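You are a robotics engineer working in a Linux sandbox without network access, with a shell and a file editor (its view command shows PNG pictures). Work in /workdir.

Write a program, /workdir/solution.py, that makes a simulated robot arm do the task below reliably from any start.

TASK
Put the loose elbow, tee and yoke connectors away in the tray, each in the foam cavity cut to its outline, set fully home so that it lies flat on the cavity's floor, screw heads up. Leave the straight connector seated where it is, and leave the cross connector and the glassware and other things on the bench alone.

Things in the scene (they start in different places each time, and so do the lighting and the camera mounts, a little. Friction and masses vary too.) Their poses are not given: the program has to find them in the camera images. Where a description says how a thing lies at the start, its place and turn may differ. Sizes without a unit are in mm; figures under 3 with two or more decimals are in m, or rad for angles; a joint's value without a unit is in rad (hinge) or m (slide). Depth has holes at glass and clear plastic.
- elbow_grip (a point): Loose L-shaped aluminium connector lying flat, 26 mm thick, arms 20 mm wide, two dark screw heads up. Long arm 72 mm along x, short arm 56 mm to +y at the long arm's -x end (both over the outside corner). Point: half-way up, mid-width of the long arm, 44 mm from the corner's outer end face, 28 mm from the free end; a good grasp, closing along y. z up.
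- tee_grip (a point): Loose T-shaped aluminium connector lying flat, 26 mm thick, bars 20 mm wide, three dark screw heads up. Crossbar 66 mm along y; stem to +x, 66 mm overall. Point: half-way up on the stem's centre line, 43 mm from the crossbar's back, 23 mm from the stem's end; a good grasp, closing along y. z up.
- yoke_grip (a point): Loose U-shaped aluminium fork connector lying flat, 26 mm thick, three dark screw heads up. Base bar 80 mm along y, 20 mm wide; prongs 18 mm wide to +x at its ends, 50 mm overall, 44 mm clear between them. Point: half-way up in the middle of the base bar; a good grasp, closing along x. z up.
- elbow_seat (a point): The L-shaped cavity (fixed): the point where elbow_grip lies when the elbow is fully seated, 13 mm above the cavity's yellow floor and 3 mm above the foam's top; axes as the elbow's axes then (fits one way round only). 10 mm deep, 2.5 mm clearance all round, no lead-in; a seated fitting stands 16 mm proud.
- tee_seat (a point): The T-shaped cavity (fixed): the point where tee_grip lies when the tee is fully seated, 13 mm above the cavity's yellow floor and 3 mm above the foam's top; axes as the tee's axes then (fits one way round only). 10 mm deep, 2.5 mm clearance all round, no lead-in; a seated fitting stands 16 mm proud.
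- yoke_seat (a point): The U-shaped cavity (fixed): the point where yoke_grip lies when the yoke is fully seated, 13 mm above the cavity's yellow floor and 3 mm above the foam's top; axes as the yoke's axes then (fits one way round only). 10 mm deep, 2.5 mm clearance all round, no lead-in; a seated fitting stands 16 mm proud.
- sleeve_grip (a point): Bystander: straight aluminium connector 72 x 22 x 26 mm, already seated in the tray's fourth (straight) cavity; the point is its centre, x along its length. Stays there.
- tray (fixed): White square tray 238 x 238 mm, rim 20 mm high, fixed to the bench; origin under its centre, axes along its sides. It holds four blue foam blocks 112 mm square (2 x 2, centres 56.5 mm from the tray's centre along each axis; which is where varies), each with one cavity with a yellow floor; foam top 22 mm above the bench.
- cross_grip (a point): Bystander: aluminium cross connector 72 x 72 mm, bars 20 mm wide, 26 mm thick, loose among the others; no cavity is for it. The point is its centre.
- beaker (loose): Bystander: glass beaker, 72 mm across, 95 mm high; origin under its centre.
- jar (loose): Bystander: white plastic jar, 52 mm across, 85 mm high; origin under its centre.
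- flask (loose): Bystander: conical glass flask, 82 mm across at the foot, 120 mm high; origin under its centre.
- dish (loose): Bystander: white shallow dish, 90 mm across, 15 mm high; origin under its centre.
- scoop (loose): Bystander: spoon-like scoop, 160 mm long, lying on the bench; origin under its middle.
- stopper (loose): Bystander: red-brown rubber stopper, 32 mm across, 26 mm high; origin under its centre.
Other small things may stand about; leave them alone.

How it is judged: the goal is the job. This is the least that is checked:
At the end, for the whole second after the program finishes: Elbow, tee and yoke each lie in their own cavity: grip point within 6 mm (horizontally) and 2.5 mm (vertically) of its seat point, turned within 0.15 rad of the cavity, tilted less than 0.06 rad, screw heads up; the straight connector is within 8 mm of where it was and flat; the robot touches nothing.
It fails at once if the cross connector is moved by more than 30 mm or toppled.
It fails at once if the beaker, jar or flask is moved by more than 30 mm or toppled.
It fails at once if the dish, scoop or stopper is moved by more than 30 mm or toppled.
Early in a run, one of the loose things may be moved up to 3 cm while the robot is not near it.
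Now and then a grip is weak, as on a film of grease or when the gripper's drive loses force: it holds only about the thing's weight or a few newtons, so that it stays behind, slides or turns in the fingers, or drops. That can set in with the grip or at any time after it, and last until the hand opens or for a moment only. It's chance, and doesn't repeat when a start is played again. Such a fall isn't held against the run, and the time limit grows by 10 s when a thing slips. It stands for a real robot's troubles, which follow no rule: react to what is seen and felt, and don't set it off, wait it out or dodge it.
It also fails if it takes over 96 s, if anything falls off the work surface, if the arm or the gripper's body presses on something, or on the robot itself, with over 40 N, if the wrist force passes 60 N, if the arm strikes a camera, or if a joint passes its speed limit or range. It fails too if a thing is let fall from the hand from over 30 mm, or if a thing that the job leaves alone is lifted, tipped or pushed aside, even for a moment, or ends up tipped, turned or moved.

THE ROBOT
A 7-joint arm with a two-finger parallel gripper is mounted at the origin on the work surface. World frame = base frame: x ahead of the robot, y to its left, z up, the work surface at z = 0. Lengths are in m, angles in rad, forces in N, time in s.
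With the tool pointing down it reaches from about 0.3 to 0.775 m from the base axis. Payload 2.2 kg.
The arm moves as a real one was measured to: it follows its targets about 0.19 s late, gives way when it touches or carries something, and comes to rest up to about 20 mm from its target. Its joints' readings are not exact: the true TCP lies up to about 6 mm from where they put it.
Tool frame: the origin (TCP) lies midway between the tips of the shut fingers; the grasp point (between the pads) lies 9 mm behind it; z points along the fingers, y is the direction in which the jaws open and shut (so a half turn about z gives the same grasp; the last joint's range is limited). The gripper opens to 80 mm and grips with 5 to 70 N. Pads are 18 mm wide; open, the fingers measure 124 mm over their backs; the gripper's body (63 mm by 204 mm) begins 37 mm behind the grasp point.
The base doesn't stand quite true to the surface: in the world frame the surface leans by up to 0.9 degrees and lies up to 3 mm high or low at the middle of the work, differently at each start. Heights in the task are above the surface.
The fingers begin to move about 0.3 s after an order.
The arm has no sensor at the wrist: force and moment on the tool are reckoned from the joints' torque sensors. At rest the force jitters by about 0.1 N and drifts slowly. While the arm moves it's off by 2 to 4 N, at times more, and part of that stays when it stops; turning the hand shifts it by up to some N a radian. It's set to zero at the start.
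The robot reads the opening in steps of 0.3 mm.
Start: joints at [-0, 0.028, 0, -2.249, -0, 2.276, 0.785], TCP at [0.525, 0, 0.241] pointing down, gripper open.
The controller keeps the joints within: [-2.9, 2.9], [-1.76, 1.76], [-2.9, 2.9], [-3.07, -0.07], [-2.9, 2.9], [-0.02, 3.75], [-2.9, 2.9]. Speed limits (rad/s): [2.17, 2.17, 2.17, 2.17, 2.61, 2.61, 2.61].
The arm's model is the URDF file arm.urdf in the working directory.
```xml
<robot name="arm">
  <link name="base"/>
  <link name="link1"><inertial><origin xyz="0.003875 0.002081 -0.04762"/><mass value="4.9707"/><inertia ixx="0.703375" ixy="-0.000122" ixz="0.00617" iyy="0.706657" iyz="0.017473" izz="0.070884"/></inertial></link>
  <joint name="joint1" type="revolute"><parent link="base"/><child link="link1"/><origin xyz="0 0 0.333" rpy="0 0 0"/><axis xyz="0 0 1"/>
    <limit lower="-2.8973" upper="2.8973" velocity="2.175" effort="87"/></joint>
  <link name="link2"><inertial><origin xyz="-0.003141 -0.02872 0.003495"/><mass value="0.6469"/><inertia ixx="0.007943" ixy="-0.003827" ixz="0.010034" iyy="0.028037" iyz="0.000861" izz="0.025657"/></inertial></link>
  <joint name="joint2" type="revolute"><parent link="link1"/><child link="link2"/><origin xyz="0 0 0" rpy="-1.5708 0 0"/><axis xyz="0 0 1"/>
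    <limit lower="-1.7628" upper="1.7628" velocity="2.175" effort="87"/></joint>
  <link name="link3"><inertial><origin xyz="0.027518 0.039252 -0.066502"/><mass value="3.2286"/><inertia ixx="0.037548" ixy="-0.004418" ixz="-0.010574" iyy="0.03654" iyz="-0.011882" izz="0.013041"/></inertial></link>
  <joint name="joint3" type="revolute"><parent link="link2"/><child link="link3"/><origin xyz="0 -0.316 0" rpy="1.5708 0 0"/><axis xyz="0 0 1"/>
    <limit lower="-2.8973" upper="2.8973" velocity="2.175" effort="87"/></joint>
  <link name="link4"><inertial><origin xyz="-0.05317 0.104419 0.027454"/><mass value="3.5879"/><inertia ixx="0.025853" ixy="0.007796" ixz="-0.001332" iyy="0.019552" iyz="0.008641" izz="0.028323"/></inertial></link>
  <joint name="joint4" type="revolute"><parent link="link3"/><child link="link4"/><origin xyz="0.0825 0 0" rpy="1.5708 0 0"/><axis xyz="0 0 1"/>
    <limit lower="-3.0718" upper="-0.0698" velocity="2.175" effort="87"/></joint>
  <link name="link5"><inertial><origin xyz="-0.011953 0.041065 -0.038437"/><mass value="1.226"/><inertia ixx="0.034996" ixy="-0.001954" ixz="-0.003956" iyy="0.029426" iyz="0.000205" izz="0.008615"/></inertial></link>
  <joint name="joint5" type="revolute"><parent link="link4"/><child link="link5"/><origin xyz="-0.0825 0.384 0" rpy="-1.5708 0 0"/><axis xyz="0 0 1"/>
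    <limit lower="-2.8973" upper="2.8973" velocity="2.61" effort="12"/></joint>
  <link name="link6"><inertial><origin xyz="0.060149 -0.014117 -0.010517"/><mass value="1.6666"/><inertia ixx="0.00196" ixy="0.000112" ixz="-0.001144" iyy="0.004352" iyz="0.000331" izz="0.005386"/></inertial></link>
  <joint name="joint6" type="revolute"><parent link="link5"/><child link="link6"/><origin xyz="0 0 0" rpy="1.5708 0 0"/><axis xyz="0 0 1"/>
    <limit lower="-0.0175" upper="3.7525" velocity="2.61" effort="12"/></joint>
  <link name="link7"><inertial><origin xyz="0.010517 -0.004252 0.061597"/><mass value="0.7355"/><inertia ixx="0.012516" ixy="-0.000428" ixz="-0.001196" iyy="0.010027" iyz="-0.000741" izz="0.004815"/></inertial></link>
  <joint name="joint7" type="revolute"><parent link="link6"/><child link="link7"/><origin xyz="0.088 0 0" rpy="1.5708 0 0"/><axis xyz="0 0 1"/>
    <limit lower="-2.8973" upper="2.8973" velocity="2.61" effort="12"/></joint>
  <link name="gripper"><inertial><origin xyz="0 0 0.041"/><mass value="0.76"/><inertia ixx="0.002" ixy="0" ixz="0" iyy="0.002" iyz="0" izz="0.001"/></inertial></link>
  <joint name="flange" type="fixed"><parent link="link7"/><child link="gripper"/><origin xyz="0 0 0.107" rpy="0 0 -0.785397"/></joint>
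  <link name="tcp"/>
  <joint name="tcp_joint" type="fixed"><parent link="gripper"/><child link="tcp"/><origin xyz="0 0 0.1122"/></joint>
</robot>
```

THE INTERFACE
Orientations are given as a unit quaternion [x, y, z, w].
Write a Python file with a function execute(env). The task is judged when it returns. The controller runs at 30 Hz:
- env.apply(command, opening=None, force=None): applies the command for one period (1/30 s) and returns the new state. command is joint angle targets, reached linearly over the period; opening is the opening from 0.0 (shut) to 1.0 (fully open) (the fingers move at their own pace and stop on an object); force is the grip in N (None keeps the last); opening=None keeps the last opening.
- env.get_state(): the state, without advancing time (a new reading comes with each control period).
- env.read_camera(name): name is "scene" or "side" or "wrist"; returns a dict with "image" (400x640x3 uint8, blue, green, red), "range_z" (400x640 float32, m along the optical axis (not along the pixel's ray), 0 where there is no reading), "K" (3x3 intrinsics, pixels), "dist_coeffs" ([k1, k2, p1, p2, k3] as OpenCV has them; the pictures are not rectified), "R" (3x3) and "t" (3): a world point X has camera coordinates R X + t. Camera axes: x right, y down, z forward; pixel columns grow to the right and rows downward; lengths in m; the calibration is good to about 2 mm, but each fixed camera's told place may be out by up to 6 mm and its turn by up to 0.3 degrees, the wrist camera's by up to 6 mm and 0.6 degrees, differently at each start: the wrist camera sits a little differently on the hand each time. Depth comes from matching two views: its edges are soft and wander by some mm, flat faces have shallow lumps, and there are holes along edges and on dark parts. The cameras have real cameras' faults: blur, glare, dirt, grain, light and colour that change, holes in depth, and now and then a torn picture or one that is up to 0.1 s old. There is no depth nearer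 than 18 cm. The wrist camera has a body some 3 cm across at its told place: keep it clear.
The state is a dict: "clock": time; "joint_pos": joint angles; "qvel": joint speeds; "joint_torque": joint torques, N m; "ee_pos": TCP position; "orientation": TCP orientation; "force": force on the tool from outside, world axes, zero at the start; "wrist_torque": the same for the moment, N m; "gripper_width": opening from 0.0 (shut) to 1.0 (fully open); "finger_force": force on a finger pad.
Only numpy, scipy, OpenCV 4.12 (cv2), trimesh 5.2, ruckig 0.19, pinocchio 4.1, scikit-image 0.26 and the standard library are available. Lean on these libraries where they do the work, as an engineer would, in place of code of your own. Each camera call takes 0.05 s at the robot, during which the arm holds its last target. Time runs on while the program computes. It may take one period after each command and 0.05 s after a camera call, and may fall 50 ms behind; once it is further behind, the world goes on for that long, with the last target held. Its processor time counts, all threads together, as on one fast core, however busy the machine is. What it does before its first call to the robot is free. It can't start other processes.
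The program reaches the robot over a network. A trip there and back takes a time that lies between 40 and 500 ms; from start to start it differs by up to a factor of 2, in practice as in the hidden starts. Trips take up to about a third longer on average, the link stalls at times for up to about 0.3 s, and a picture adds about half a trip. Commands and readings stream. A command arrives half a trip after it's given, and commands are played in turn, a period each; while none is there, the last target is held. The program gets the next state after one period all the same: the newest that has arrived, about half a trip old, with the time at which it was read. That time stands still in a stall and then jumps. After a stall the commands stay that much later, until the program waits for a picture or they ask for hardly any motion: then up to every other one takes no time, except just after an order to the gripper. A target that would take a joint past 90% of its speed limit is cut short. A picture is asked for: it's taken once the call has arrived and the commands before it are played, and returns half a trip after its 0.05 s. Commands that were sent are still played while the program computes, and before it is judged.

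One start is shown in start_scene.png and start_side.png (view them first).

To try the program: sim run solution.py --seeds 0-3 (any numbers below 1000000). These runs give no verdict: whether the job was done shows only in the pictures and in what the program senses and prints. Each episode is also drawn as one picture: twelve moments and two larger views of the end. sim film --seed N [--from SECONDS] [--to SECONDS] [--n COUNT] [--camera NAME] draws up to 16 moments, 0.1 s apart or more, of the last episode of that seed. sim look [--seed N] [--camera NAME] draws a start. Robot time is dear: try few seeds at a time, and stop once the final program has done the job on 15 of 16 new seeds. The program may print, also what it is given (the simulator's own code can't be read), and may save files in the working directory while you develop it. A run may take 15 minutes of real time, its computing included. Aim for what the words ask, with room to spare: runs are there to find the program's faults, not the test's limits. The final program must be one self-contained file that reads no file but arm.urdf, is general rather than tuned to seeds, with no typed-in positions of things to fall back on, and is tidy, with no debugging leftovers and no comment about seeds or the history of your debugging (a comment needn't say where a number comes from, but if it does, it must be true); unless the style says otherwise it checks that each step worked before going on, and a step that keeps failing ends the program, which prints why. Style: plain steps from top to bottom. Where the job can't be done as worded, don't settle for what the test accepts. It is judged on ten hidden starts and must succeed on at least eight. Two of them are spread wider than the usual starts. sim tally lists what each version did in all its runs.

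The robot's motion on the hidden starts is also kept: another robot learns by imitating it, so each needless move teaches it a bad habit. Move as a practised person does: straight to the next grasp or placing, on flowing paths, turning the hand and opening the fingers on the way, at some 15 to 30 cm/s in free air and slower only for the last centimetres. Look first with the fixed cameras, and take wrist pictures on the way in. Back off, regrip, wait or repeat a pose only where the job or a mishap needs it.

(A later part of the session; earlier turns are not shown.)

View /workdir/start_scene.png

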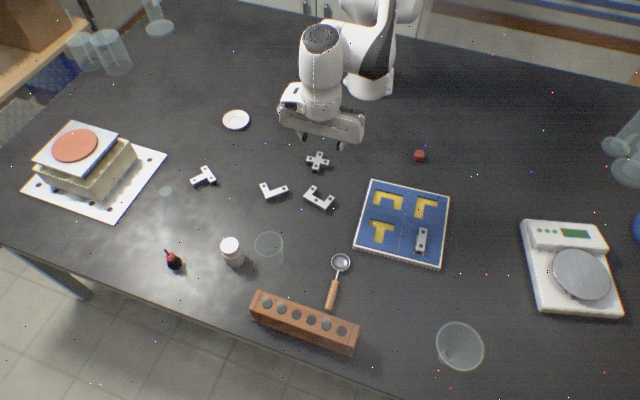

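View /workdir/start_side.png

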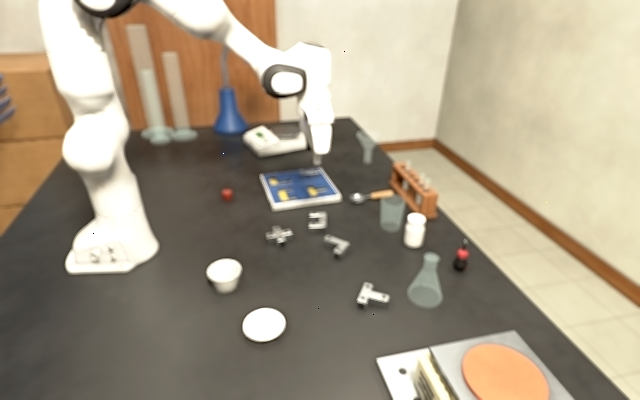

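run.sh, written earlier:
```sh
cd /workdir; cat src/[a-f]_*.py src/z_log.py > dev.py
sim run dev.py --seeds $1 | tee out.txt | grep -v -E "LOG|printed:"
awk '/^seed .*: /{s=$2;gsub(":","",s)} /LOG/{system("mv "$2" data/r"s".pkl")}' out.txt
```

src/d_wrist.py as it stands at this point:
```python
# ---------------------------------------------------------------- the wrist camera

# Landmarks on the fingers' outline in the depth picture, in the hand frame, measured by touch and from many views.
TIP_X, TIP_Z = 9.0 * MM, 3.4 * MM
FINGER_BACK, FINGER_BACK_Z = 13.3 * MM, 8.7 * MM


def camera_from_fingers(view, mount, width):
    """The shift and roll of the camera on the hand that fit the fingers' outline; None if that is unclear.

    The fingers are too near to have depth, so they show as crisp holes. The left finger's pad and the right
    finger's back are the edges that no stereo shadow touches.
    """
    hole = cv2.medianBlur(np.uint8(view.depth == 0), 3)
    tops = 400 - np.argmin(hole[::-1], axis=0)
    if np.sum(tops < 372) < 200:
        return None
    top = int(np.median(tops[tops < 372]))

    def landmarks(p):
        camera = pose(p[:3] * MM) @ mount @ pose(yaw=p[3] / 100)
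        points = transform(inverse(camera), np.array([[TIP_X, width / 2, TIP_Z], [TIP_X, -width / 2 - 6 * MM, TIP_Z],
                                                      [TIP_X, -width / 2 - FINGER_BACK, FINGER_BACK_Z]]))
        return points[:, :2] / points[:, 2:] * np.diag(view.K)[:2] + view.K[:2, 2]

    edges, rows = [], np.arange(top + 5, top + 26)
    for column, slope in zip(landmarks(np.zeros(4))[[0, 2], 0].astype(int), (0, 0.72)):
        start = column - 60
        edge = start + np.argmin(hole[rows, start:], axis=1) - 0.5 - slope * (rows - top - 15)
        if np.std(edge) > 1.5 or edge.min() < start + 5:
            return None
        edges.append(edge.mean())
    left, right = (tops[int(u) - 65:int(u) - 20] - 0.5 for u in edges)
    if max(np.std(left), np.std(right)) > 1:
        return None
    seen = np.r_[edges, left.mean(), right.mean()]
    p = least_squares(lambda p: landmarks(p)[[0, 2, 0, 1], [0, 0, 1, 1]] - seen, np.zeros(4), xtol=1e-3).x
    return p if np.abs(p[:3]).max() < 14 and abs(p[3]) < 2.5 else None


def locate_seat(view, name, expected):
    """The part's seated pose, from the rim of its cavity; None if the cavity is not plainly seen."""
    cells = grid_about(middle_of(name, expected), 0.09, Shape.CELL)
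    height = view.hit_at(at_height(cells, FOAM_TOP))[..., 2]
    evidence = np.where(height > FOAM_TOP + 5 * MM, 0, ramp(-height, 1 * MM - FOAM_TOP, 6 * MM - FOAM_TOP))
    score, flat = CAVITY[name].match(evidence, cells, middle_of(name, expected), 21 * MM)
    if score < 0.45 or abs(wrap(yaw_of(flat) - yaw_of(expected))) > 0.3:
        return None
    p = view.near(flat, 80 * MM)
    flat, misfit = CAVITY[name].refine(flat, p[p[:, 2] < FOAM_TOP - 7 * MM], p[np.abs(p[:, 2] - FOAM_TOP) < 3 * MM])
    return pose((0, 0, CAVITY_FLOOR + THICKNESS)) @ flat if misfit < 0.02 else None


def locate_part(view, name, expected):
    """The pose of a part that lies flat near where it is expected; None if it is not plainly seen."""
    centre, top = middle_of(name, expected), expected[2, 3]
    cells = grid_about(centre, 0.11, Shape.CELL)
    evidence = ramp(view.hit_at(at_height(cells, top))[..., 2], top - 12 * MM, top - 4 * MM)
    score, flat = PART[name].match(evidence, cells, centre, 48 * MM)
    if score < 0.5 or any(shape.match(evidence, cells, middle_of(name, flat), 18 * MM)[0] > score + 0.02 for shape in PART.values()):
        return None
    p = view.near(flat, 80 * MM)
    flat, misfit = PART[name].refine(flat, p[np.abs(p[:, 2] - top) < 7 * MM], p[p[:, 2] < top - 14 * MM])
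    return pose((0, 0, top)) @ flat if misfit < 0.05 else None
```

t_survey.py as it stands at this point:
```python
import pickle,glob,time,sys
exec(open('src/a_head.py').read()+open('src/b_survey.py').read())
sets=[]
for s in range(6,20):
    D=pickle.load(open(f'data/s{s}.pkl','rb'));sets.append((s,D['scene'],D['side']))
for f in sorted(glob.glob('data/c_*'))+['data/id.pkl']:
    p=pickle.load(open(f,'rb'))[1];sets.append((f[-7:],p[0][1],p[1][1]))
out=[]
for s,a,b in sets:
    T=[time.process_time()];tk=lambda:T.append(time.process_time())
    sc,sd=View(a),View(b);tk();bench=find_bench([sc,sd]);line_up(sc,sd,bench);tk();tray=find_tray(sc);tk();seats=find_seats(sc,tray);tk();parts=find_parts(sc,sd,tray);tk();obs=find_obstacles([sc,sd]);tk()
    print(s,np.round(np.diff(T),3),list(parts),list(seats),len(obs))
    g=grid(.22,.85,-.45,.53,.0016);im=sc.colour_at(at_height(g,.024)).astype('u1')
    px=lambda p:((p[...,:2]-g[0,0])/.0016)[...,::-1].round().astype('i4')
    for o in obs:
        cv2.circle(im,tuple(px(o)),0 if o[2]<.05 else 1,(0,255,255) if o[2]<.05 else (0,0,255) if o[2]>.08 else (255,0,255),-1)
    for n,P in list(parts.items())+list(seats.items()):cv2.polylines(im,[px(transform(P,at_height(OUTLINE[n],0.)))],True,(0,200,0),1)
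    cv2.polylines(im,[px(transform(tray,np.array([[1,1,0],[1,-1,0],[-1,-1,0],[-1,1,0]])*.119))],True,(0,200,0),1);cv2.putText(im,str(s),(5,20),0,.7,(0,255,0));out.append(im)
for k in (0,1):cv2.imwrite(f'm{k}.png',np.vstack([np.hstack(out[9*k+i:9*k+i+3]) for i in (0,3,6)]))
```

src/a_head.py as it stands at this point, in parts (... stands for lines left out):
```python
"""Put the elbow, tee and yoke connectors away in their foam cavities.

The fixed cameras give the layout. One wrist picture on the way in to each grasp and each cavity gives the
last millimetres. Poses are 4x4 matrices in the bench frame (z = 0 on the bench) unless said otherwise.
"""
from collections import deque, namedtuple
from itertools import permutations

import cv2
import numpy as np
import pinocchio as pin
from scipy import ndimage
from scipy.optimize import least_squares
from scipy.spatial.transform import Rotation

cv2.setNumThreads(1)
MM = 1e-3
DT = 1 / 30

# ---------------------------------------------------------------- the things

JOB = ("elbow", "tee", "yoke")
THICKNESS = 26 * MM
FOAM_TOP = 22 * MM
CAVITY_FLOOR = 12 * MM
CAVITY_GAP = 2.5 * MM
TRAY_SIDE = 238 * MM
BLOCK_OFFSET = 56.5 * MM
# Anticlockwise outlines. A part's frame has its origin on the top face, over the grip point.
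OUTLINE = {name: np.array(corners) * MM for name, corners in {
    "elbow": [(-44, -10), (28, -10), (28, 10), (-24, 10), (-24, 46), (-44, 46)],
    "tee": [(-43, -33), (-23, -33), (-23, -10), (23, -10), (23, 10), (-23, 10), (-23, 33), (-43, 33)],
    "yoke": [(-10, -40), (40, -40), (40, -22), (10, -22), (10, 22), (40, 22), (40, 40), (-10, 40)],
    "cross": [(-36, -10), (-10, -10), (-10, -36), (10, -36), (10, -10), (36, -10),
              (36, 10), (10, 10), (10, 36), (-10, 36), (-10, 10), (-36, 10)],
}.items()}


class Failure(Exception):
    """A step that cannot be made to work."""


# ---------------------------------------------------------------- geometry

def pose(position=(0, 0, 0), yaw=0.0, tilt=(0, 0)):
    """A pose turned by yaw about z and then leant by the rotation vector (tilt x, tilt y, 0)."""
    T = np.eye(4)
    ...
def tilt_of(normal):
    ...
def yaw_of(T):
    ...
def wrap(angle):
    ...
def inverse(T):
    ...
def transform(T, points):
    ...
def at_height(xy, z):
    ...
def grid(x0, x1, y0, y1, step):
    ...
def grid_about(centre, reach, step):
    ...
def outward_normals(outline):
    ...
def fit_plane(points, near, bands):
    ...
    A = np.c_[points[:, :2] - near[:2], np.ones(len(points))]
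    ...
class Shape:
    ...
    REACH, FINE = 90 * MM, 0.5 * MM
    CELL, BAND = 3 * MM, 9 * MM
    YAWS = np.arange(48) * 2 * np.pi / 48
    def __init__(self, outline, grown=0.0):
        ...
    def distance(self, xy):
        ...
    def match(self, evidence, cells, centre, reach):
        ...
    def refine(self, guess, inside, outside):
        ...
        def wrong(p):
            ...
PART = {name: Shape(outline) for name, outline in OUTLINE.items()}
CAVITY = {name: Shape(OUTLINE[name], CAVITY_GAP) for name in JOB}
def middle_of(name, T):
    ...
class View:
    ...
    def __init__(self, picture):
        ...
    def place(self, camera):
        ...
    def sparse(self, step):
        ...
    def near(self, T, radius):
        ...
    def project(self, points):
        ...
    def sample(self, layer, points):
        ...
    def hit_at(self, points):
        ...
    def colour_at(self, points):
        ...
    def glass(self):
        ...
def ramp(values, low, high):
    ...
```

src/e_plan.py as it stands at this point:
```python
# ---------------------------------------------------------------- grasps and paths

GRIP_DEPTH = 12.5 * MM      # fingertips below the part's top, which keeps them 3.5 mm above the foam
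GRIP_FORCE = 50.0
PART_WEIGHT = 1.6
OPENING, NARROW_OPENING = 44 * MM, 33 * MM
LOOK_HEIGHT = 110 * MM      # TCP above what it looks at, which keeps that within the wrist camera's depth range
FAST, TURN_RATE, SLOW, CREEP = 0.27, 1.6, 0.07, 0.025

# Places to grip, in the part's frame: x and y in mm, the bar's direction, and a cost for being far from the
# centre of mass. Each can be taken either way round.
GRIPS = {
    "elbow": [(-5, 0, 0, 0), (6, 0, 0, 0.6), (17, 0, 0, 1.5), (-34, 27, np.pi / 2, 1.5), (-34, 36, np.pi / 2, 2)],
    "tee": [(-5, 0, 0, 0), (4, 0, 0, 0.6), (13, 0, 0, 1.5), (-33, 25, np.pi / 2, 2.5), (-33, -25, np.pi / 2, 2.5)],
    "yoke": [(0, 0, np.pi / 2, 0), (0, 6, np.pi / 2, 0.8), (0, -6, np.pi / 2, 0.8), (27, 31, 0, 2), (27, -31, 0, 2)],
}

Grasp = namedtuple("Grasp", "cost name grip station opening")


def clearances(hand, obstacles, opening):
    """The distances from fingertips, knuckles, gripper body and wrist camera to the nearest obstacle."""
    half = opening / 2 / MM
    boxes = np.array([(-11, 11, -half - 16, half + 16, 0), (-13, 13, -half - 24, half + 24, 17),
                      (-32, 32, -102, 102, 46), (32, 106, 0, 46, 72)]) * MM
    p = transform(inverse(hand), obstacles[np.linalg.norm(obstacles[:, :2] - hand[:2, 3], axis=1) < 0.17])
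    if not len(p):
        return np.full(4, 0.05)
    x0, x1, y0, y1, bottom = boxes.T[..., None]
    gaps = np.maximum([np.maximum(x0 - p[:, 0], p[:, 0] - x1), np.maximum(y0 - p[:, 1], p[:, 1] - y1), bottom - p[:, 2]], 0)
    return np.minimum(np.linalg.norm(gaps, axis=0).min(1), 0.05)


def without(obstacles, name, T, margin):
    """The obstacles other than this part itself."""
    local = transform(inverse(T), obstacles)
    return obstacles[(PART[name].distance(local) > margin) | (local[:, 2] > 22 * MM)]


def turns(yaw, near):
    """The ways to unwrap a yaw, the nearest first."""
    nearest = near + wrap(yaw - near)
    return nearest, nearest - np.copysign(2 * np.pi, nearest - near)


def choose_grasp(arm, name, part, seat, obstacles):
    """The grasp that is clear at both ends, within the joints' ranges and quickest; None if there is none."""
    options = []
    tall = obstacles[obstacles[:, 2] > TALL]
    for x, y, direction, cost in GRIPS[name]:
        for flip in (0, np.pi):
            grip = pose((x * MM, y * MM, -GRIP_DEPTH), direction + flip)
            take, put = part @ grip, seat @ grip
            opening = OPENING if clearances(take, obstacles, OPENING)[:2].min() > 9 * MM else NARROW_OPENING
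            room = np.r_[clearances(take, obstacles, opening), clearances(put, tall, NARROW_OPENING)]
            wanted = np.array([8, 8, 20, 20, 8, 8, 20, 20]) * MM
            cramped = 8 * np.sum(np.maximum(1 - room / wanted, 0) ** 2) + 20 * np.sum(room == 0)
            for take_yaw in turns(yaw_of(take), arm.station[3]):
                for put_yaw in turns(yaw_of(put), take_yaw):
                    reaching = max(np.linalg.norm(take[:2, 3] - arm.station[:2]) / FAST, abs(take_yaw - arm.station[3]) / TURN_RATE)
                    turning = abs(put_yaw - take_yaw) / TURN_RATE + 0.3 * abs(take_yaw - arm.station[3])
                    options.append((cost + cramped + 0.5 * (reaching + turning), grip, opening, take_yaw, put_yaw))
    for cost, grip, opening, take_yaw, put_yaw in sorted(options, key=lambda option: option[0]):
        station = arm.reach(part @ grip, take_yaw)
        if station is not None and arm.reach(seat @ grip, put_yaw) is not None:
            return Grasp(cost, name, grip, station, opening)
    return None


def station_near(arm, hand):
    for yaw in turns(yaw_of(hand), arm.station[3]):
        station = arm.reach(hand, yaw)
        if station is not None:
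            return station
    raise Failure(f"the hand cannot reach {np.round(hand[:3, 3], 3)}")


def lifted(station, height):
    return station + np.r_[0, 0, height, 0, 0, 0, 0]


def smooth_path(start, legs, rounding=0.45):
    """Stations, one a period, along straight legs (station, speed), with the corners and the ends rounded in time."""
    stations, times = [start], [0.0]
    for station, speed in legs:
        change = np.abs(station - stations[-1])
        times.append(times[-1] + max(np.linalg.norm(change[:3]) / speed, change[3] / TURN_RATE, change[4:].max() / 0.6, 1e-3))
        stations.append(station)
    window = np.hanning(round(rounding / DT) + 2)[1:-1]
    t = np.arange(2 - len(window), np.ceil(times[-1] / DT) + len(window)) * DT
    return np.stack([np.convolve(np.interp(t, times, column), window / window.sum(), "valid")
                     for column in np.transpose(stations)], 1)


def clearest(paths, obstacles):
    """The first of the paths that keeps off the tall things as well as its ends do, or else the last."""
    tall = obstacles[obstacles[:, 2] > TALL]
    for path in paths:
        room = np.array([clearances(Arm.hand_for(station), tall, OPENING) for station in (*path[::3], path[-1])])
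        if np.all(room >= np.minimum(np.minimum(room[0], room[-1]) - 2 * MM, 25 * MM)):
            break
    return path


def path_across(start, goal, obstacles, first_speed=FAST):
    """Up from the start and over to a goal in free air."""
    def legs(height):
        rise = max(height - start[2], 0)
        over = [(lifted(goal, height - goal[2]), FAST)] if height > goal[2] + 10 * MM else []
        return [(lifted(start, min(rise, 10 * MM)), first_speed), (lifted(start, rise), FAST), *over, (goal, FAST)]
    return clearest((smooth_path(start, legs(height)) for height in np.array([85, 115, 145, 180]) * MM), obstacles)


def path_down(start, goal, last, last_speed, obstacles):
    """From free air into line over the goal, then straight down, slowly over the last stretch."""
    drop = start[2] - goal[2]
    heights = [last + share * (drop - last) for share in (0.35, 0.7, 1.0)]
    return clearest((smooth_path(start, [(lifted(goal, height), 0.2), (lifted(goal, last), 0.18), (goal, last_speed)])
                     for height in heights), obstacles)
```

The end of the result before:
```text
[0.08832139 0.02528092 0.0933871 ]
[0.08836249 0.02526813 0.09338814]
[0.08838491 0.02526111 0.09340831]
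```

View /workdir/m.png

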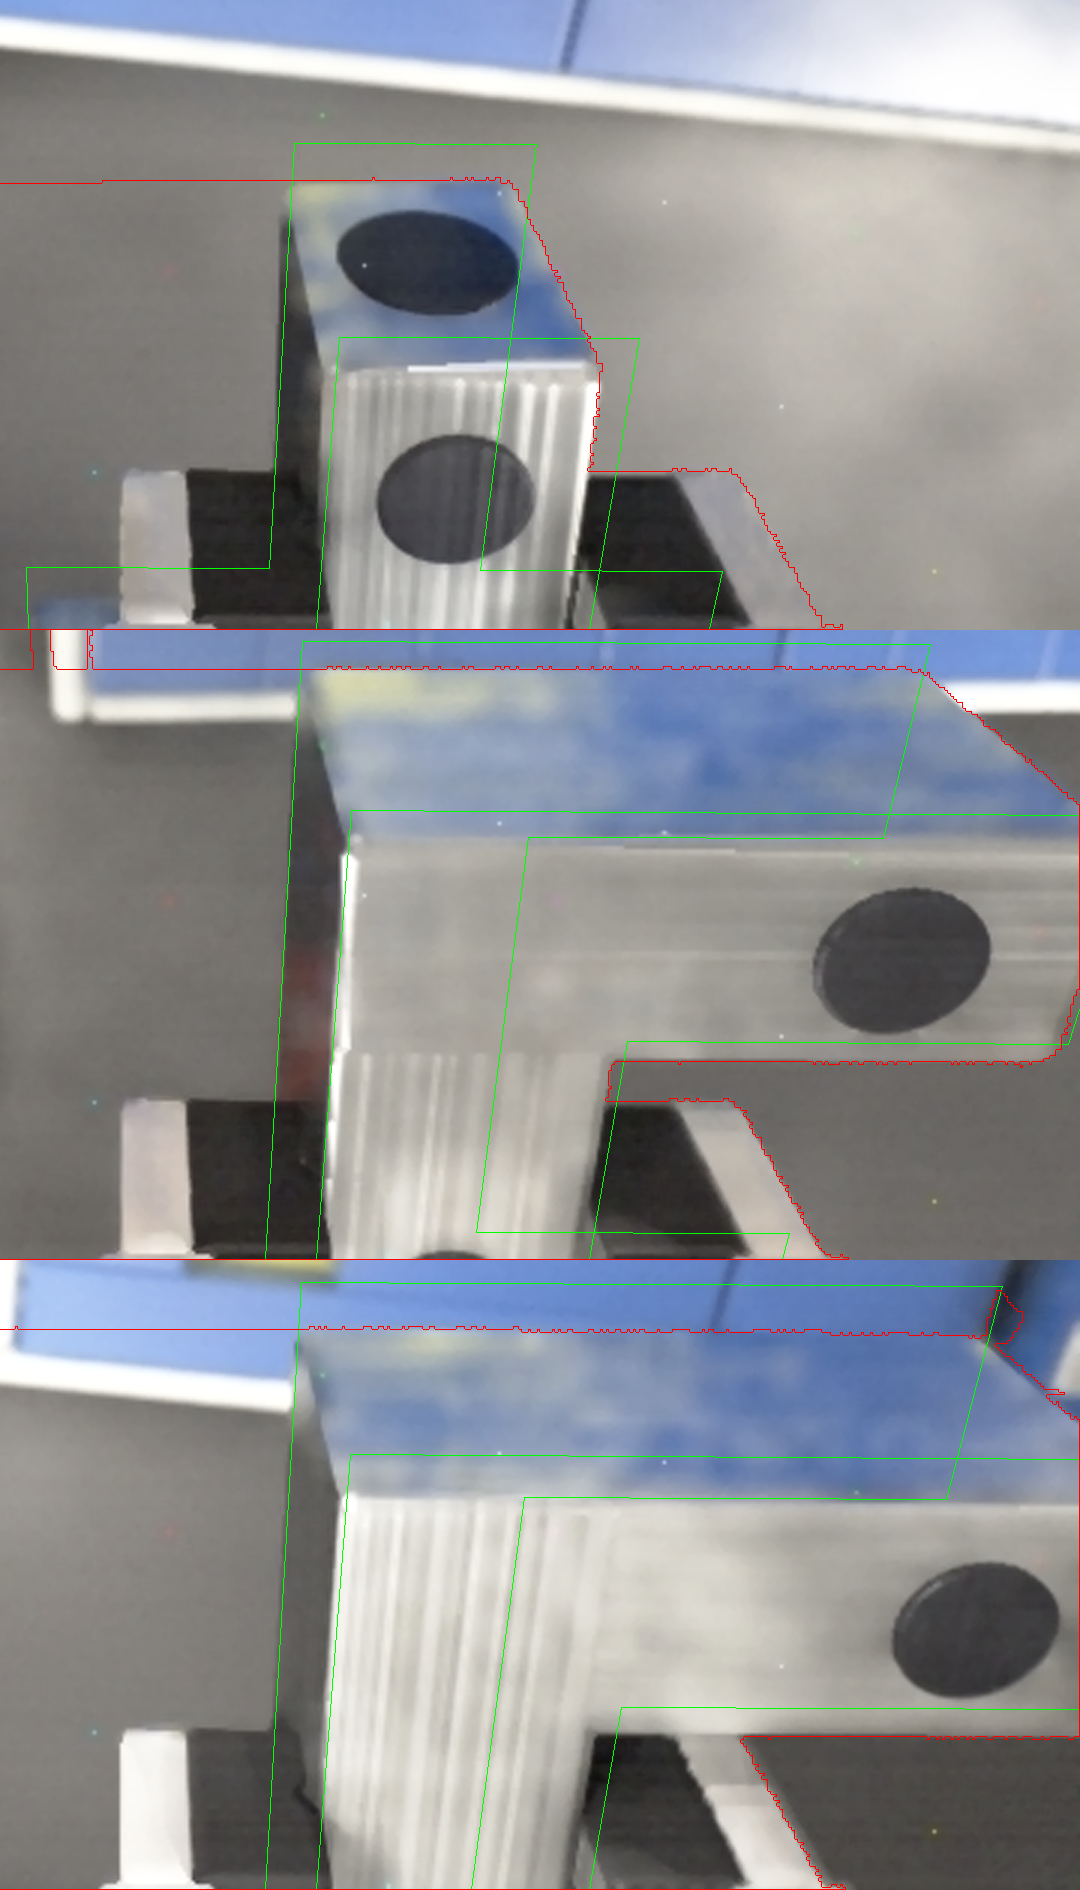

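```bash
cd /workdir; export OMP_NUM_THREADS=1 OPENBLAS_NUM_THREADS=1; ls src data | head -50; grep -n "inertia\|def reach\|LAST_JOINT" src/c_arm.py
cat > src/d_wrist.py <<'E'
# ---------------------------------------------------------------- the wrist camera

# Landmarks on the fingers' outline in the depth picture, in the hand frame, measured by touch and from many views.
TIP_X, TIP_Z = 9.0 * MM, 3.4 * MM
FINGER_BACK, FINGER_BACK_Z = 13.3 * MM, 8.7 * MM
OPENING, NARROW_OPENING = 44 * MM, 33 * MM


def consensus(values):
    """The value that most of these pixel coordinates agree on, or NaN."""
    close = np.abs(values - np.median(values)) < 1.6 if len(values) else np.zeros(1, bool)
    return values[close].mean() if close.mean() > 0.7 else np.nan


class WristCamera:
    """Takes wrist pictures, and uses each to correct the camera's mount and the arm's idea of level and height."""

    def __init__(self, arm):
        self.arm, self.told_mount, self.corrections = arm, None, []

    def mount(self, correction):
        return pose(correction[:3] * MM) @ self.told_mount @ pose(yaw=correction[3] / 100)

    def fit_to_fingers(self, view):
        """The camera's shift and roll on the hand that fit the open fingers' outline; None if that is unclear.

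        The fingers are too near to have depth, so they show as crisp holes. The left finger's pad and the
        right finger's back are the edges that no stereo shadow touches.
        """
        def landmarks(correction):
            points = np.array([[TIP_X, OPENING / 2, TIP_Z], [TIP_X, -OPENING / 2 - 6 * MM, TIP_Z],
                               [TIP_X, -OPENING / 2 - FINGER_BACK, FINGER_BACK_Z]])
            points = transform(inverse(self.mount(correction)), points)
            return (points[:, :2] / points[:, 2:] * np.diag(view.K)[:2] + view.K[:2, 2]).T[[0, 0, 1, 1], [0, 2, 0, 1]]

        hole = cv2.medianBlur(np.uint8(view.depth == 0), 3)
        tops = 399.5 - np.argmin(hole[::-1], axis=0)
        if np.sum(tops < 373) < 200:
            return None
        rows = int(np.median(tops[tops < 373]) + 0.5) + np.arange(5, 26)
        edges = []
        for start, slope in zip(landmarks(np.zeros(4))[:2].astype(int) - 60, (0, 0.72)):
            edges.append(consensus(start + np.argmin(hole[rows, start:], axis=1) - 0.5 - slope * (rows - rows.mean())))
        if np.isnan(edges).any():
            return None
        seen = np.r_[edges, [consensus(tops[int(u) - 65:int(u) - 20]) for u in edges]]
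        if np.isnan(seen).any():
            return None
        correction = least_squares(lambda c: landmarks(c) - seen, np.zeros(4), xtol=1e-3).x
        return correction if np.abs(correction[:3]).max() < 14 and abs(correction[3]) < 2.5 else None

    def level(self, view, mount, tray):
        """Put any lean and height of the bench and foam in the view down to the arm's readings; False if neither shows."""
        arm = self.arm
        q = np.array(arm.state["joint_pos"])
        for _ in range(2):
            view.place(arm.hand_at(q) @ mount)
            p = view.sparse(5)
            foam = over_tray(tray, p, -15 * MM)
            p[foam, 2] -= FOAM_TOP
            ground = fit_plane(p[foam | ~over_tray(tray, p, 15 * MM)], arm.station, np.array([8, 4, 2, 1.5]) * MM)
            if ground is None or abs(ground[2, 3]) > 20 * MM or ground[2, 2] < np.cos(0.07):
                return False
            reading_error = arm.reading_error.copy()
            reading_error[4:6] -= np.linalg.solve(arm.jacobian(q, arm.tcp)[3:5, 4:6], tilt_of(ground[:3, 2]))
            arm.reframe(arm.bench @ pose((0, 0, ground[2, 3])), reading_error)
        view.place(arm.hand_at(q) @ mount)
        return True

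    def look(self, tray):
        arm = self.arm
        for _ in range(4):
            arm.wait(2 * DT)
            view = arm.picture("wrist")
            if self.told_mount is None:
                self.told_mount = inverse(arm.bench @ arm.hand) @ view.told
            correction = self.fit_to_fingers(view) if abs(arm.width - OPENING) < 0.6 * MM else None
            if correction is not None:
                self.corrections.append(correction)
            if self.level(view, self.mount(np.median(self.corrections or [np.zeros(4)], 0)), tray):
                return view
        raise Failure("the wrist camera does not show the bench")


def locate_seat(view, name, expected):
    """The part's seated pose, from the rim of its cavity; None if the cavity is not plainly seen."""
    cells = grid_about(middle_of(name, expected), 0.09, Shape.CELL)
    height = view.hit_at(at_height(cells, FOAM_TOP))[..., 2]
    evidence = np.where(height > FOAM_TOP + 5 * MM, 0, ramp(FOAM_TOP - height, 1 * MM, 6 * MM))
    score, flat = CAVITY[name].match(evidence, cells, middle_of(name, expected), 24 * MM)
    if score < 0.45 or abs(wrap(yaw_of(flat) - yaw_of(expected))) > 0.35:
        return None
    p = view.near(flat, 80 * MM)
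    flat, misfit = CAVITY[name].refine(flat, p[p[:, 2] < FOAM_TOP - 7 * MM], p[np.abs(p[:, 2] - FOAM_TOP) < 3 * MM])
    return pose((0, 0, CAVITY_FLOOR + THICKNESS)) @ flat if misfit < 0.02 else None


def locate_part(view, name, plane, reach):
    """The pose of a part whose top face lies in a plane, within reach of the plane's origin; None if it is not there."""
    cells = grid_about((0, 0), reach + 60 * MM, Shape.CELL)
    height = transform(inverse(plane), view.hit_at(transform(plane, at_height(cells, 0.0))))[..., 2]
    evidence = np.where(height > 6 * MM, -0.3, ramp(height, -12 * MM, -4 * MM)).astype(np.float32)
    score, flat = PART[name].match(evidence, cells, np.zeros(2), reach)
    rival = max(shape.match(evidence, cells, middle_of(name, flat), 18 * MM)[0] for shape in PART.values())
    if score < max(0.45, rival - 0.03):
        return None
    p = transform(inverse(plane), view.near(plane @ flat, 80 * MM))
    flat, misfit = PART[name].refine(flat, p[np.abs(p[:, 2]) < 7 * MM], p[p[:, 2] < -14 * MM])
    return plane @ flat if misfit < 0.05 else None


def top_faces(view, tray):
    """The main upward face of each thing that stands out from the bench or the foam, as a pose at its middle."""
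    points = view.points[::2, ::2]
    support = np.where(over_tray(tray, points, 4 * MM), FOAM_TOP, 0)
    standing = ndimage.binary_opening((points[..., 2] > support + 9 * MM) & (points[..., 2] < 0.1), np.ones((3, 3)))
    labels, count = ndimage.label(ndimage.binary_closing(standing, np.ones((3, 3))))
    random = np.random.default_rng(0)
    for label in range(1, count + 1):
        p = points[standing & (labels == label)].astype(float)
        for _ in range(2):
            if len(p) < 250:
                break
            a, b, c = p[random.integers(len(p), size=(3, 120))]
            normals = np.cross(b - a, c - a)
            normals *= np.copysign(1, normals[:, 2:]) / (np.linalg.norm(normals, axis=1, keepdims=True) + 1e-12)
            on = (np.abs(p @ normals.T - np.sum(a * normals, 1)) < 1.5 * MM) & (normals[:, 2] > 0.7)
            best = on.sum(0).argmax()
            if on[:, best].sum() < 200:
                break
            rough = pose(p[on[:, best]].mean(0), tilt=tilt_of(normals[best]))
            face = rough @ fit_plane(transform(inverse(rough), p[on[:, best]]), np.zeros(2), [3 * MM])
            yield pose(face[:3, 3]) if face[2, 2] > np.cos(0.05) else face
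            p = p[np.abs(transform(inverse(face), p)[:, 2]) > 4 * MM]


def screws_up(view, name, part):
    """Whether dark screw heads show where the top face has them."""
    circle = np.stack([np.cos(np.arange(12) * np.pi / 6), np.sin(np.arange(12) * np.pi / 6)], 1)
    head, around = (np.median(view.colour_at(transform(part, at_height(SCREWS[name][:, None] + radius * circle, 0.0))), (1, 2))
                    for radius in (2 * MM, 7.5 * MM))
    return np.any(head < 0.9 * around)


def is_seated(view, name, seat):
    """Whether the part's top face is where it is when seated. A face that gives no depth is taken on trust."""
    cells = grid_about((0, 0), 50 * MM, 2 * MM)
    height = view.hit_at(transform(seat, at_height(cells, 0.0)))[..., 2][PART[name].distance(cells) < -5 * MM]
    height = height[np.isfinite(height)]
    return len(height) < 20 or np.mean(np.abs(height - seat[2, 3]) < 3 * MM) > 0.75


def locate_in_hand(view, hand, name, expected):
    """The held part's pose in the hand frame; None if its outline does not fit any way of lying between the pads.

    Like the fingers, the part is a hole in the depth. The hole's upper and right edges are its true outline.
    """
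    hole = cv2.morphologyEx(np.uint8(view.depth == 0), cv2.MORPH_OPEN, np.ones((9, 9), np.uint8))
    fingertips = view.project(transform(hand, np.array([[TIP_X, 0, TIP_Z]])))[0].astype(int)
    labels = ndimage.label(hole)[0]
    hole = (labels == labels[395, fingertips[0]]) & (hole > 0)
    rows = np.flatnonzero(hole[:fingertips[1] - 5].any(1))
    if len(rows) < 12:
        return None
    rights = 639.5 - np.argmax(hole[rows, ::-1], axis=1)
    tops = np.argmax(hole, axis=0) - 0.5
    end = np.flatnonzero(hole.any(0) & (tops < np.percentile(tops[hole.any(0)], 15) + 5)).max()
    columns = np.arange(max(end - 70, 0), end - 10, 2)
    seen = np.vstack([np.c_[rights, rows][rights < 636][::2], np.c_[columns, tops[columns]]])
    beyond = cv2.distanceTransform(np.uint8(~hole), cv2.DIST_L2, 3)

    outline = OUTLINE[name] - 0.3 * MM * (outward_normals(OUTLINE[name]) + np.roll(outward_normals(OUTLINE[name]), 1, 0))
    corners = np.vstack([at_height(outline, -0.3 * MM), at_height(outline, 0.3 * MM - THICKNESS)])
    n = np.arange(len(outline))
    starts, ends = np.r_[n, n + len(n), n], np.r_[np.roll(n, 1), np.roll(n, 1) + len(n), n + len(n)]
    to_camera = inverse(view.camera) @ hand

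    def held(p):
        return pose(p[:3] * MM + [0, 0, 6 * MM], p[3] / 30, (0, p[4] / 30)) @ pose((0, 0, -6 * MM)) @ expected

    def errors(p):
        local = transform(to_camera @ held(p), corners)
        pixels = local[:, :2] / local[:, 2:] * np.diag(view.K)[:2] + view.K[:2, 2]
        along, offset = pixels[ends] - pixels[starts], seen[:, None] - pixels[starts]
        share = np.clip(np.sum(offset * along, -1) / np.sum(along ** 2, -1), 0, 1)
        to_edge = np.linalg.norm(offset - share[..., None] * along, axis=-1).min(1)
        return np.r_[to_edge, 3 * ndimage.map_coordinates(beyond, pixels.T[::-1], order=1, mode="constant")]

    # A firm grip leaves the part as it was taken. Only if that does not fit is it free to have slid and turned.
    for stiffness, pitches in (([1, 8, 8, 12, 12], [0]), ([0.3, 8, 0.7, 12, 0.7], [0, -8, 8, -18, 18])):
        fits = [least_squares(lambda p: np.r_[errors(p), stiffness * p], np.array([0.0, 0, 0, 0, pitch]),
                              loss="soft_l1", xtol=1e-3, ftol=1e-3, max_nfev=20) for pitch in pitches]
        p = min(fits, key=lambda fit: fit.cost).x
        error = errors(p)
        if np.percentile(error[:len(seen)], 75) < 1.8 and error[len(seen):].max() < 15:
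            return held(p)
    return None


E
python - <<'E'
s=open('src/a_head.py').read()
s=s.replace('''}.items()}
''','''}.items()}
SCREWS = {name: np.array(heads) * MM for name, heads in {
    "elbow": [(16, 0), (-34, 35)], "tee": [(13, 0), (-33, 21), (-33, -21)], "yoke": [(0, 0), (27, 31), (27, -31)],
}.items()}
''').replace("from scipy.spatial.transform import Rotation\n","")
open('src/a_head.py','w').write(s)
s=open('src/e_plan.py').read()
s=s.replace("OPENING, NARROW_OPENING = 44 * MM, 33 * MM\n","")
s=s.replace("""                    options.append((cost + cramped + 0.5""","""                    strained = sum(abs(arm.last_joint(*end)) > LAST_JOINT_LIMIT for end in ((take, take_yaw), (put, put_yaw)))
                    options.append((cost + cramped + strained + 0.5""")
s=s.replace("""        if station is not None and arm.reach(seat @ grip, put_yaw) is not None:
            return Grasp(cost, name, grip, station, opening)""","""        if station is not None and arm.reach(seat @ grip, put_yaw) is not None:
            return Grasp(cost, name, station, opening)""").replace('"cost name grip station opening"','"cost name station opening"')
s=s.replace("station = arm.reach(hand, yaw)\n","station = arm.reach(hand, yaw, limit)\n").replace("""    for yaw in turns(yaw_of(hand), arm.station[3]):
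        station = arm.reach(hand, yaw, limit)
        if station is not None:
            return station
""","""    for yaw in turns(yaw_of(hand), arm.station[3]):
        for limit in (LAST_JOINT_LIMIT, LAST_JOINT_STOP - 0.03):
            station = arm.reach(hand, yaw, limit)
            if station is not None:
                return station
""")
s=s.replace("rounding=0.45","rounding=0.6").replace('''def path_across(start, goal, obstacles, first_speed=FAST):
    """Up from the start and over to a goal in free air."""''','''def path_across(start, goal, obstacles, first=0.0, first_speed=SLOW):
    """Up from the start, slowly over the first stretch, and over to a goal in free air."""''').replace("min(rise, 10 * MM)","min(rise, first)")
open('src/e_plan.py','w').write(s)
E
cat > src/f_job.py <<'E'
# ---------------------------------------------------------------- the job

TRIES = 4


class Layout:
    """Where the tray, the seats, the loose parts and the obstacles are."""

    def __init__(self, arm):
        for _ in range(TRIES):
            scene, side = arm.picture("scene"), arm.picture("side")
            bench = find_bench([scene, side])
            if bench is None:
                continue
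            line_up(scene, side, bench)
            self.bench, self.tray = bench, find_tray(scene)
            if self.tray is None:
                continue
            self.seats, self.parts = find_seats(scene, self.tray), find_parts(scene, side, self.tray)
            if len(self.seats) == len(JOB) and any(name in self.parts for name in JOB):
                self.obstacles = find_obstacles([scene, side])
                return
        raise Failure("the fixed cameras do not show the tray, its three cavities and a loose part")

    def around(self, name):
        """The obstacles other than this part."""
        return without(self.obstacles, name, self.parts[name], 12 * MM) if name in self.parts else self.obstacles

    def forget(self, name):
        self.obstacles = self.around(name)
        self.parts.pop(name, None)

    def update(self, view, name, part):
        """Take the part's pose, and the low things round it, from a wrist picture."""
        self.forget(name)
        old = self.obstacles
        gone = (view.hit_at(at_height(old[None, :, :2], 8 * MM))[0, :, 2] < 4 * MM) & (old[:, 2] < TALL)
        height = cv2.medianBlur(np.nan_to_num(view.points[..., 2]), 5)
        new = view.points[::6, ::6][(height[::6, ::6] > 9 * MM) & (np.abs(view.points[..., 2] - height)[::6, ::6] < 3 * MM)]
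        new = new[np.unique(np.round(new / (5 * MM)), axis=0, return_index=True)[1]]
        self.obstacles = np.vstack([old[~gone], without(new[new[:, 2] < 0.13], name, part, 5 * MM)])
        self.parts[name] = part


def holding(arm):
    return 15 * MM < arm.width < 24 * MM


def release(arm):
    """Open the fingers where they are, taking any pressure off while they get going."""
    arm.opening, arm.load = NARROW_OPENING, 0.0
    relaxed = lifted(arm.station, np.clip(arm.hand[2, 3] - arm.station[2], 0, 4 * MM))
    arm.follow(smooth_path(arm.station, [(relaxed, SLOW)], rounding=0.25))
    if not arm.wait(2.0, until=lambda: arm.width > 22 * MM):
        raise Failure("the fingers do not open")


def go_look(arm, camera, layout, station):
    """Go over to a station, opening the fingers on the way, and take a wrist picture."""
    path = path_across(arm.station, station, layout.obstacles)
    rising = np.sum(path[:, 2] < min(arm.station[2] + 20 * MM, path[:, 2].min() + 20 * MM)) if arm.station[2] < TALL else 0
    arm.follow(path[:rising])
    arm.opening = OPENING
    arm.follow(path[rising:])
    arm.wait(1.0, until=lambda: abs(arm.width - OPENING) < 0.6 * MM)
    return camera.look(layout.tray)


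def overlook(arm, xy, height):
    """A station, with the hand turned as it is, from which the wrist camera has this spot in mid-picture."""
    hand = pose((*xy[:2], height), arm.station[3]) @ pose((0.42 * height - 60 * MM, -20 * MM, 0))
    hand[:2, 3] *= np.clip(np.linalg.norm(hand[:2, 3]), 0.33, 0.72) / np.linalg.norm(hand[:2, 3])
    return arm.station_for(hand, arm.station[3])


def find_in_view(view, layout, name):
    """The part wherever it shows, flat or leaning, on the bench or on the tray; None if it does not show."""
    for face in top_faces(view, layout.tray):
        part = locate_part(view, name, face, 24 * MM)
        if part is not None:
            if not screws_up(view, name, part):
                raise Failure(f"the {name} lies with its screw heads down")
            return part
    return None


def search(arm, camera, layout, name, spots):
    """Find a part that is not where it was thought to be: from above the given spots, then with the fixed cameras."""
    def with_fixed_cameras():
        scene, side = arm.picture("scene"), arm.picture("side")
        line_up(scene, side, layout.bench)
        seen = find_parts(scene, side, layout.tray)
        yield from (middle_of(other, T) for other, T in sorted(seen.items(), key=lambda item: item[0] != name))
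        yield layout.tray[:3, 3]

    layout.forget(name)
    for spot in chain(spots, with_fixed_cameras()):
        view = go_look(arm, camera, layout, overlook(arm, spot, 0.2))
        part = find_in_view(view, layout, name)
        if part is not None:
            layout.update(view, name, part)
            return
    raise Failure(f"the {name} is not to be seen lying screw heads up")


def plan_grasp(arm, layout, name):
    grasp = choose_grasp(arm, name, layout.parts[name], layout.seats[name], layout.around(name))
    if grasp is None:
        raise Failure(f"no grasp of the {name} is within reach")
    return grasp


def pick(arm, camera, layout, name):
    """Grasp the part; returns its pose in the hand frame, or None if that failed and it has been found anew."""
    expected = layout.parts[name]
    above = lifted(plan_grasp(arm, layout, name).station, GRIP_DEPTH + LOOK_HEIGHT)
    view = go_look(arm, camera, layout, above)
    part = locate_part(view, name, pose(middle_of(name, expected), tilt=tilt_of(expected[:3, 2])), 48 * MM)
    if part is None:
        part = find_in_view(view, layout, name)
    if part is None:
        print(f"The {name} is not where it was seen.")
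        return search(arm, camera, layout, name, [middle_of(name, expected)])
    if not camera.corrections:
        raise Failure("the wrist camera does not show the fingers plainly enough to aim by")
    layout.update(view, name, part)

    grasp = plan_grasp(arm, layout, name)
    path = path_down(arm.station, grasp.station, 15 * MM, SLOW, layout.around(name))
    arm.opening = grasp.opening
    arm.follow(path[:-9])
    arm.opening, arm.force = 0.0, GRIP_FORCE      # the fingers are slow to start, and close as the hand arrives
    arm.follow(path[-9:])
    arm.wait(1.5, until=lambda: arm.state["finger_force"] > 0.3 * GRIP_FORCE)
    if not holding(arm):
        print(f"The fingers closed to {arm.width / MM:.0f} mm, not on the {name}.")
        return release(arm)
    arm.load = PART_WEIGHT
    return inverse(arm.hand) @ part


def move_holding(arm, path):
    """Follow a path with a part in the hand; returns None, or where the hand was when the part was lost."""
    track = deque([arm.hand[:3, 3]], maxlen=8)

    def lost():
        track.append(arm.hand[:3, 3])
        return not holding(arm)

    return None if arm.follow(path, stop=lost) else track[0]


def set_back(arm, layout, name, taken_from, held):
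    """Lay a part that has shifted in the fingers down where it came from, letting the bench push it flat."""
    goal = taken_from if held is None else station_near(arm, layout.parts[name] @ inverse(held))
    if move_holding(arm, path_across(arm.station, lifted(goal, 90 * MM), layout.around(name))) is None:
        arm.force = 15.0
        move_holding(arm, path_down(arm.station, goal, 45 * MM, 1.5 * CREEP, layout.around(name)))
    release(arm)


def feel_in(arm, seated):
    """Slide the part, which rests on the foam, in a widening spiral until it drops in; True if it is home."""
    resting = lifted(seated, arm.hand[2, 3] - seated[2] - 2.5 * MM)
    arm.follow(smooth_path(arm.station, [(resting, SLOW)], rounding=0.25))
    t = np.linspace(0, 1, 90)[:, None]
    spiral = resting + np.c_[5 * MM * t * np.cos(6 * np.pi * t), 5 * MM * t * np.sin(6 * np.pi * t), 0 * t,
                             0.04 * t * np.sin(10 * np.pi * t), np.zeros((len(t), 3))]
    if arm.follow(spiral, stop=lambda: arm.hand[2, 3] < resting[2] + 1 * MM):
        return False
    goal = np.r_[arm.hand[:2, 3], seated[2] - 4 * MM, seated[3:]]
    arm.follow(smooth_path(arm.station, [(goal, CREEP)], rounding=0.25))
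    return arm.wait(0.7, until=lambda: arm.hand[2, 3] < seated[2] + 3 * MM)


def place(arm, camera, layout, name, held):
    """Carry the part to its cavity and seat it; False if that failed, with the part let go and found anew."""
    taken_from, obstacles = arm.station, layout.around(name)
    origin = middle_of(name, layout.parts[name])
    for _ in range(2):
        # Stop short of the cavity, where the camera sees it past the part.
        seat = layout.seats[name]
        hand = seat @ inverse(held)
        above = station_near(arm, hand)
        short = transform(inverse(hand), middle_of(name, seat))[0] - 30 * MM
        above[:3] = *transform(hand, np.array([short, 0, 0]))[:2], FOAM_TOP + LOOK_HEIGHT + 10 * MM
        in_tray = over_tray(layout.tray, arm.station[:3])
        lost_at = move_holding(arm, path_across(arm.station, above, obstacles, first=(14 if in_tray else 4) * MM))
        if lost_at is not None:
            break

        for _ in range(2):
            view = camera.look(layout.tray)
            seat, now_held = locate_seat(view, name, layout.seats[name]), locate_in_hand(view, arm.hand, name, held)
            if seat is not None and now_held is not None:
                break
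        if not holding(arm):
            lost_at = arm.hand[:3, 3]
            break
        depth = -np.inf if now_held is None else -inverse(now_held)[2, 3]
        if seat is None or not 3 * MM < depth < 15 * MM or now_held[2, 2] < np.cos(0.15):
            print(f"The {name}'s cavity is not clear to see." if seat is None else f"The {name} has shifted in the fingers.")
            break
        layout.seats[name], held = seat, now_held

        seated = station_near(arm, seat @ inverse(held))
        lost_at = move_holding(arm, path_down(arm.station, lifted(seated, -4 * MM), 22 * MM, CREEP, obstacles))
        if lost_at is not None:
            break
        if arm.wait(0.7, until=lambda: arm.hand[2, 3] < seated[2] + 3 * MM) or feel_in(arm, seated):
            release(arm)
            layout.forget(name)
            return True
        print(f"The {name} does not go down into its cavity.")

    if lost_at is None:
        set_back(arm, layout, name, taken_from, now_held)
        search(arm, camera, layout, name, [origin])
    else:
        print(f"The {name} has slipped out of the fingers.")
        arm.load = 0.0
        search(arm, camera, layout, name, [lost_at, origin])
    return False


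def put_away(arm, camera, layout, name):
    for _ in range(TRIES):
        held = pick(arm, camera, layout, name)
        if held is not None and place(arm, camera, layout, name, held):
            return
    raise Failure(f"the {name} is not in its cavity after {TRIES} tries")


def do_job(arm):
    # Look with the fixed cameras, and set up the wrist camera, while the fingers go to their working opening.
    arm.opening = OPENING
    arm.step(arm.station)
    layout = Layout(arm)
    arm.reframe(layout.bench, arm.reading_error)
    camera = WristCamera(arm)
    arm.wait(1.0, until=lambda: abs(arm.width - OPENING) < 0.6 * MM)
    camera.look(layout.tray)

    left = list(JOB)
    for _ in range(TRIES):
        # Put the parts away, the handiest first.
        while left:
            if not any(name in layout.parts for name in left):
                search(arm, camera, layout, left[0], [])
            name = min((plan_grasp(arm, layout, name) for name in left if name in layout.parts), key=lambda g: g.cost).name
            put_away(arm, camera, layout, name)
            left.remove(name)

        # Withdraw upwards, and from there check that all three lie flat on their cavities' floors.
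        view = go_look(arm, camera, layout, overlook(arm, layout.tray[:3, 3], 0.25))
        left = [name for name in JOB if not is_seated(view, name, layout.seats[name])]
        if not left:
            return
        for name in left:
            print(f"The {name} is not fully home.")
            part = find_in_view(view, layout, name)
            if part is not None:
                layout.update(view, name, part)
    raise Failure(f"still not fully home: {', '.join(left)}")


def execute(env):
    model = pin.buildModelFromUrdf("arm.urdf")
    try:
        do_job(Arm(env, model))
        print("Elbow, tee and yoke are seated.")
    except Failure as reason:
        print(f"Stopped: {reason}.")
E
sed -i 's/from itertools import permutations/from itertools import chain, permutations/' src/a_head.py
cat >> src/z_log.py <<'E'
_A=[]
_ai=Arm.__init__
def _i(s,*a):_ai(s,*a);_A.append(s)
Arm.__init__=_i
def _err():
    a=_A[0];h=a.hand;return np.round(np.r_[h[:3,3]-a.station[:3],wrap(yaw_of(h)-a.station[3])]*1e3,1)
def _t():return '%5.1f'%_A[0].state['clock']
_lih=locate_in_hand
def locate_in_hand(v,hand,n,e):
    r=_lih(v,hand,n,e);NOTE(dict(kind='held',name=n,hand=hand,camera=v.camera,expected=e,result=r))
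    if r is None:print(_t(),' inhand None')
    else:d=r@inverse(e);print(_t(),' inhand',np.round(np.r_[transform(d,np.array([0,0,.006]))*1e3-[0,0,6],yaw_of(d)*1e3,tilt_of(d[:3,2])[1]*1e3],1),'hover err',_err())
    return r
_pick=pick
def pick(a,c,l,n):
    e=l.parts[n];r=_pick(a,c,l,n)
    if r is not None:print(_t(),n,'grip',np.round(inverse(r)[:3,3]*1e3,1),'err',_err(),'moved',np.round((l.parts[n]-e)[:2,3]*1e3),'room',np.round(clearances(a.hand,l.around(n),NARROW_OPENING)*1e3),'sw',a.station[6].round(1),'ff',round(a.state['finger_force']))
    return r
_rel=release
def release(a):
    print(_t(),' release err',_err());return _rel(a)
_fi=feel_in
def feel_in(a,s):
    print(_t(),' FEEL IN',_err());return _fi(a,s)
_se=search
def search(a,c,l,n,s):
    print(_t(),' SEARCH',n,np.round(s,3));r=_se(a,c,l,n,s);print(_t(),' found',l.parts[n][:3,3].round(3),tilt_of(l.parts[n][:3,2]).round(2));return r
_is=is_seated
def is_seated(v,n,s):
    T=locate_part(v,n,pose(middle_of(n,s)),.012);c=grid_about((0,0),.05,.002);h=v.hit_at(transform(s,at_height(c,0.)))[...,2][PART[n].distance(c)<-.005]
    print(_t(),' final',n,'z',np.round(np.nanpercentile(h,(10,50,90))*1e3,1),'valid',np.isfinite(h).mean().round(2),'screws',T is not None and screws_up(v,n,T));return _is(v,n,s)
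_lo=WristCamera.look
def _l(s,t):
    v=_lo(s,t);NOTE(dict(kind='look',camera=v.camera,hand=s.arm.hand,tray=t));return v
WristCamera.look=_l
E
bash run.sh 7,16
```

```text
data:
c_1799223929132.pkl
c_1799223929167.pkl
c_1799223929227.pkl
id.pkl
k_0.1078.pkl
k_0.1144.pkl
k_0.1617.pkl
r11.pkl
r7.pkl
s10.pkl
s11.pkl
s12.pkl
s13.pkl
s14.pkl
s15.pkl
s16.pkl
s17.pkl
s18.pkl
s19.pkl
s6.pkl
s7.pkl
s8.pkl
s9.pkl

src:
a_head.py
b_survey.py
c_arm.py
d_wrist.py
e_plan.py
f_job.py
z_log.py
17:LAST_JOINT_LIMIT, LAST_JOINT_STOP = 2.72, 2.82      # for grasps and seats; in between, the turn gives way
25:    what the springs need to overcome inertia, damping, friction and the load.
84:        q[6] = np.clip(q[6], -LAST_JOINT_STOP, LAST_JOINT_STOP)
91:    def reach(self, hand, yaw, limit=LAST_JOINT_LIMIT):
116:        inertia = pin.rnea(self.model, self.data, q, speed, acceleration) - gravity
119:        torque = (TORQUE_BIAS + inertia + friction * self.push + self.load * J[2]
seed 7: ran (35.56 s, 0.68 s of it while the program computed)
  peaks (forces smoothed over 0.04 s; joint_speed as a share of its limit): {'wrist_N': 6.85, 'joint_speed': 0.73}
      5.2 tee grip [ -4.6  -1.6 -12.2] err [ 1.2 -1.1  0.3 -0.9] moved [ 2. -6.] room [50. 50. 50. 50.] sw 0.0 ff 50
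      8.1  inhand [ -0.3  -1.1  -0.1 -14.9   0.6] hover err [ 0.7  1.4  1.4 -4.3]
     10.1  release err [ 2.5  0.1  4.1 -0.9]
     15.6 yoke grip [  0.5  -0.5 -11.2] err [ 0.7  0.   1.3 -1.3] moved [27.  6.] room [50. 50. 50. 50.] sw 0.0 ff 50
     18.1  inhand [ 0.6  0.   0.  -2.3  1.9] hover err [ 0.9  2.1 -1.  -7.1]
     20.1  release err [2.  1.2 4.2 0.2]
     26.1 elbow grip [-33.6  28.1 -12.9] err [ 0.8 -0.8 -0.4 -1.1] moved [ 6. -0.] room [47. 42. 23.  9.] sw 0.0 ff 50
     29.4  inhand [ 0.1 -0.2  0.  -3.1  3.2] hover err [-0.2  1.6  0.9  3.6]
     31.5  release err [ 1.6  0.4  3.5 -0.9]
     34.0  final elbow z [35.3 37.8 38.9] valid 0.96 screws True
     34.0  final tee z [37.3 38.1 39.1] valid 1.0 screws True
     34.0  final yoke z [37.  38.2 39.4] valid 1.0 screws True
    Elbow, tee and yoke are seated.
seed 16: ran (32.53 s, 0.74 s of it while the program computed)
  peaks (forces smoothed over 0.04 s; joint_speed as a share of its limit): {'wrist_N': 12.32, 'joint_speed': 0.78}
      4.5 elbow grip [ -3.2   0.3 -12.6] err [ 1.8  0.3 -0.1  0.1] moved [ 0. -0.] room [50. 50. 24. 50.] sw 0.0 ff 50
      7.0  inhand [-0.1  0.3 -0.1  6.   0.3] hover err [ 2.6  0.6 -1.2 -3.9]
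      9.1  release err [1.6 0.2 3.9 0.8]
     13.8 yoke grip [  0.7   1.3 -13.9] err [ 1.1  1.  -1.4 -0.7] moved [-1. -0.] room [34. 32. 15. 26.] sw 0.0 ff 50
     16.4  inhand [-0.6 -0.8  0.2 -0.9 -1.2] hover err [ 0.  -1.9  1.1 -4.6]
     18.4  release err [ 1.7  0.8  3.8 -1.4]
     23.8 tee grip [ -4.9  -0.3 -13.3] err [ 0.1  0.3 -0.8 -0.6] moved [-0. -2.] room [50. 50. 50. 50.] sw 0.0 ff 50
     26.6  inhand [-0.1 -0.3  0.1 -4.2 -0.2] hover err [  0.    1.    1.1 -12.2]
     28.7  release err [2.2 0.2 3.8 0.5]
     31.0  final elbow z [37.4 38.3 39.2] valid 1.0 screws True
     31.0  final tee z [36.7 38.2 39.1] valid 1.0 screws True
     31.0  final yoke z [35.4 38.  39. ] valid 0.96 screws True
    Elbow, tee and yoke are seated.
seed 7 drawn, picture: /workdir/pics/film_25_7.png
seed 16 drawn, picture: /workdir/pics/film_25_16.png
2 run
```

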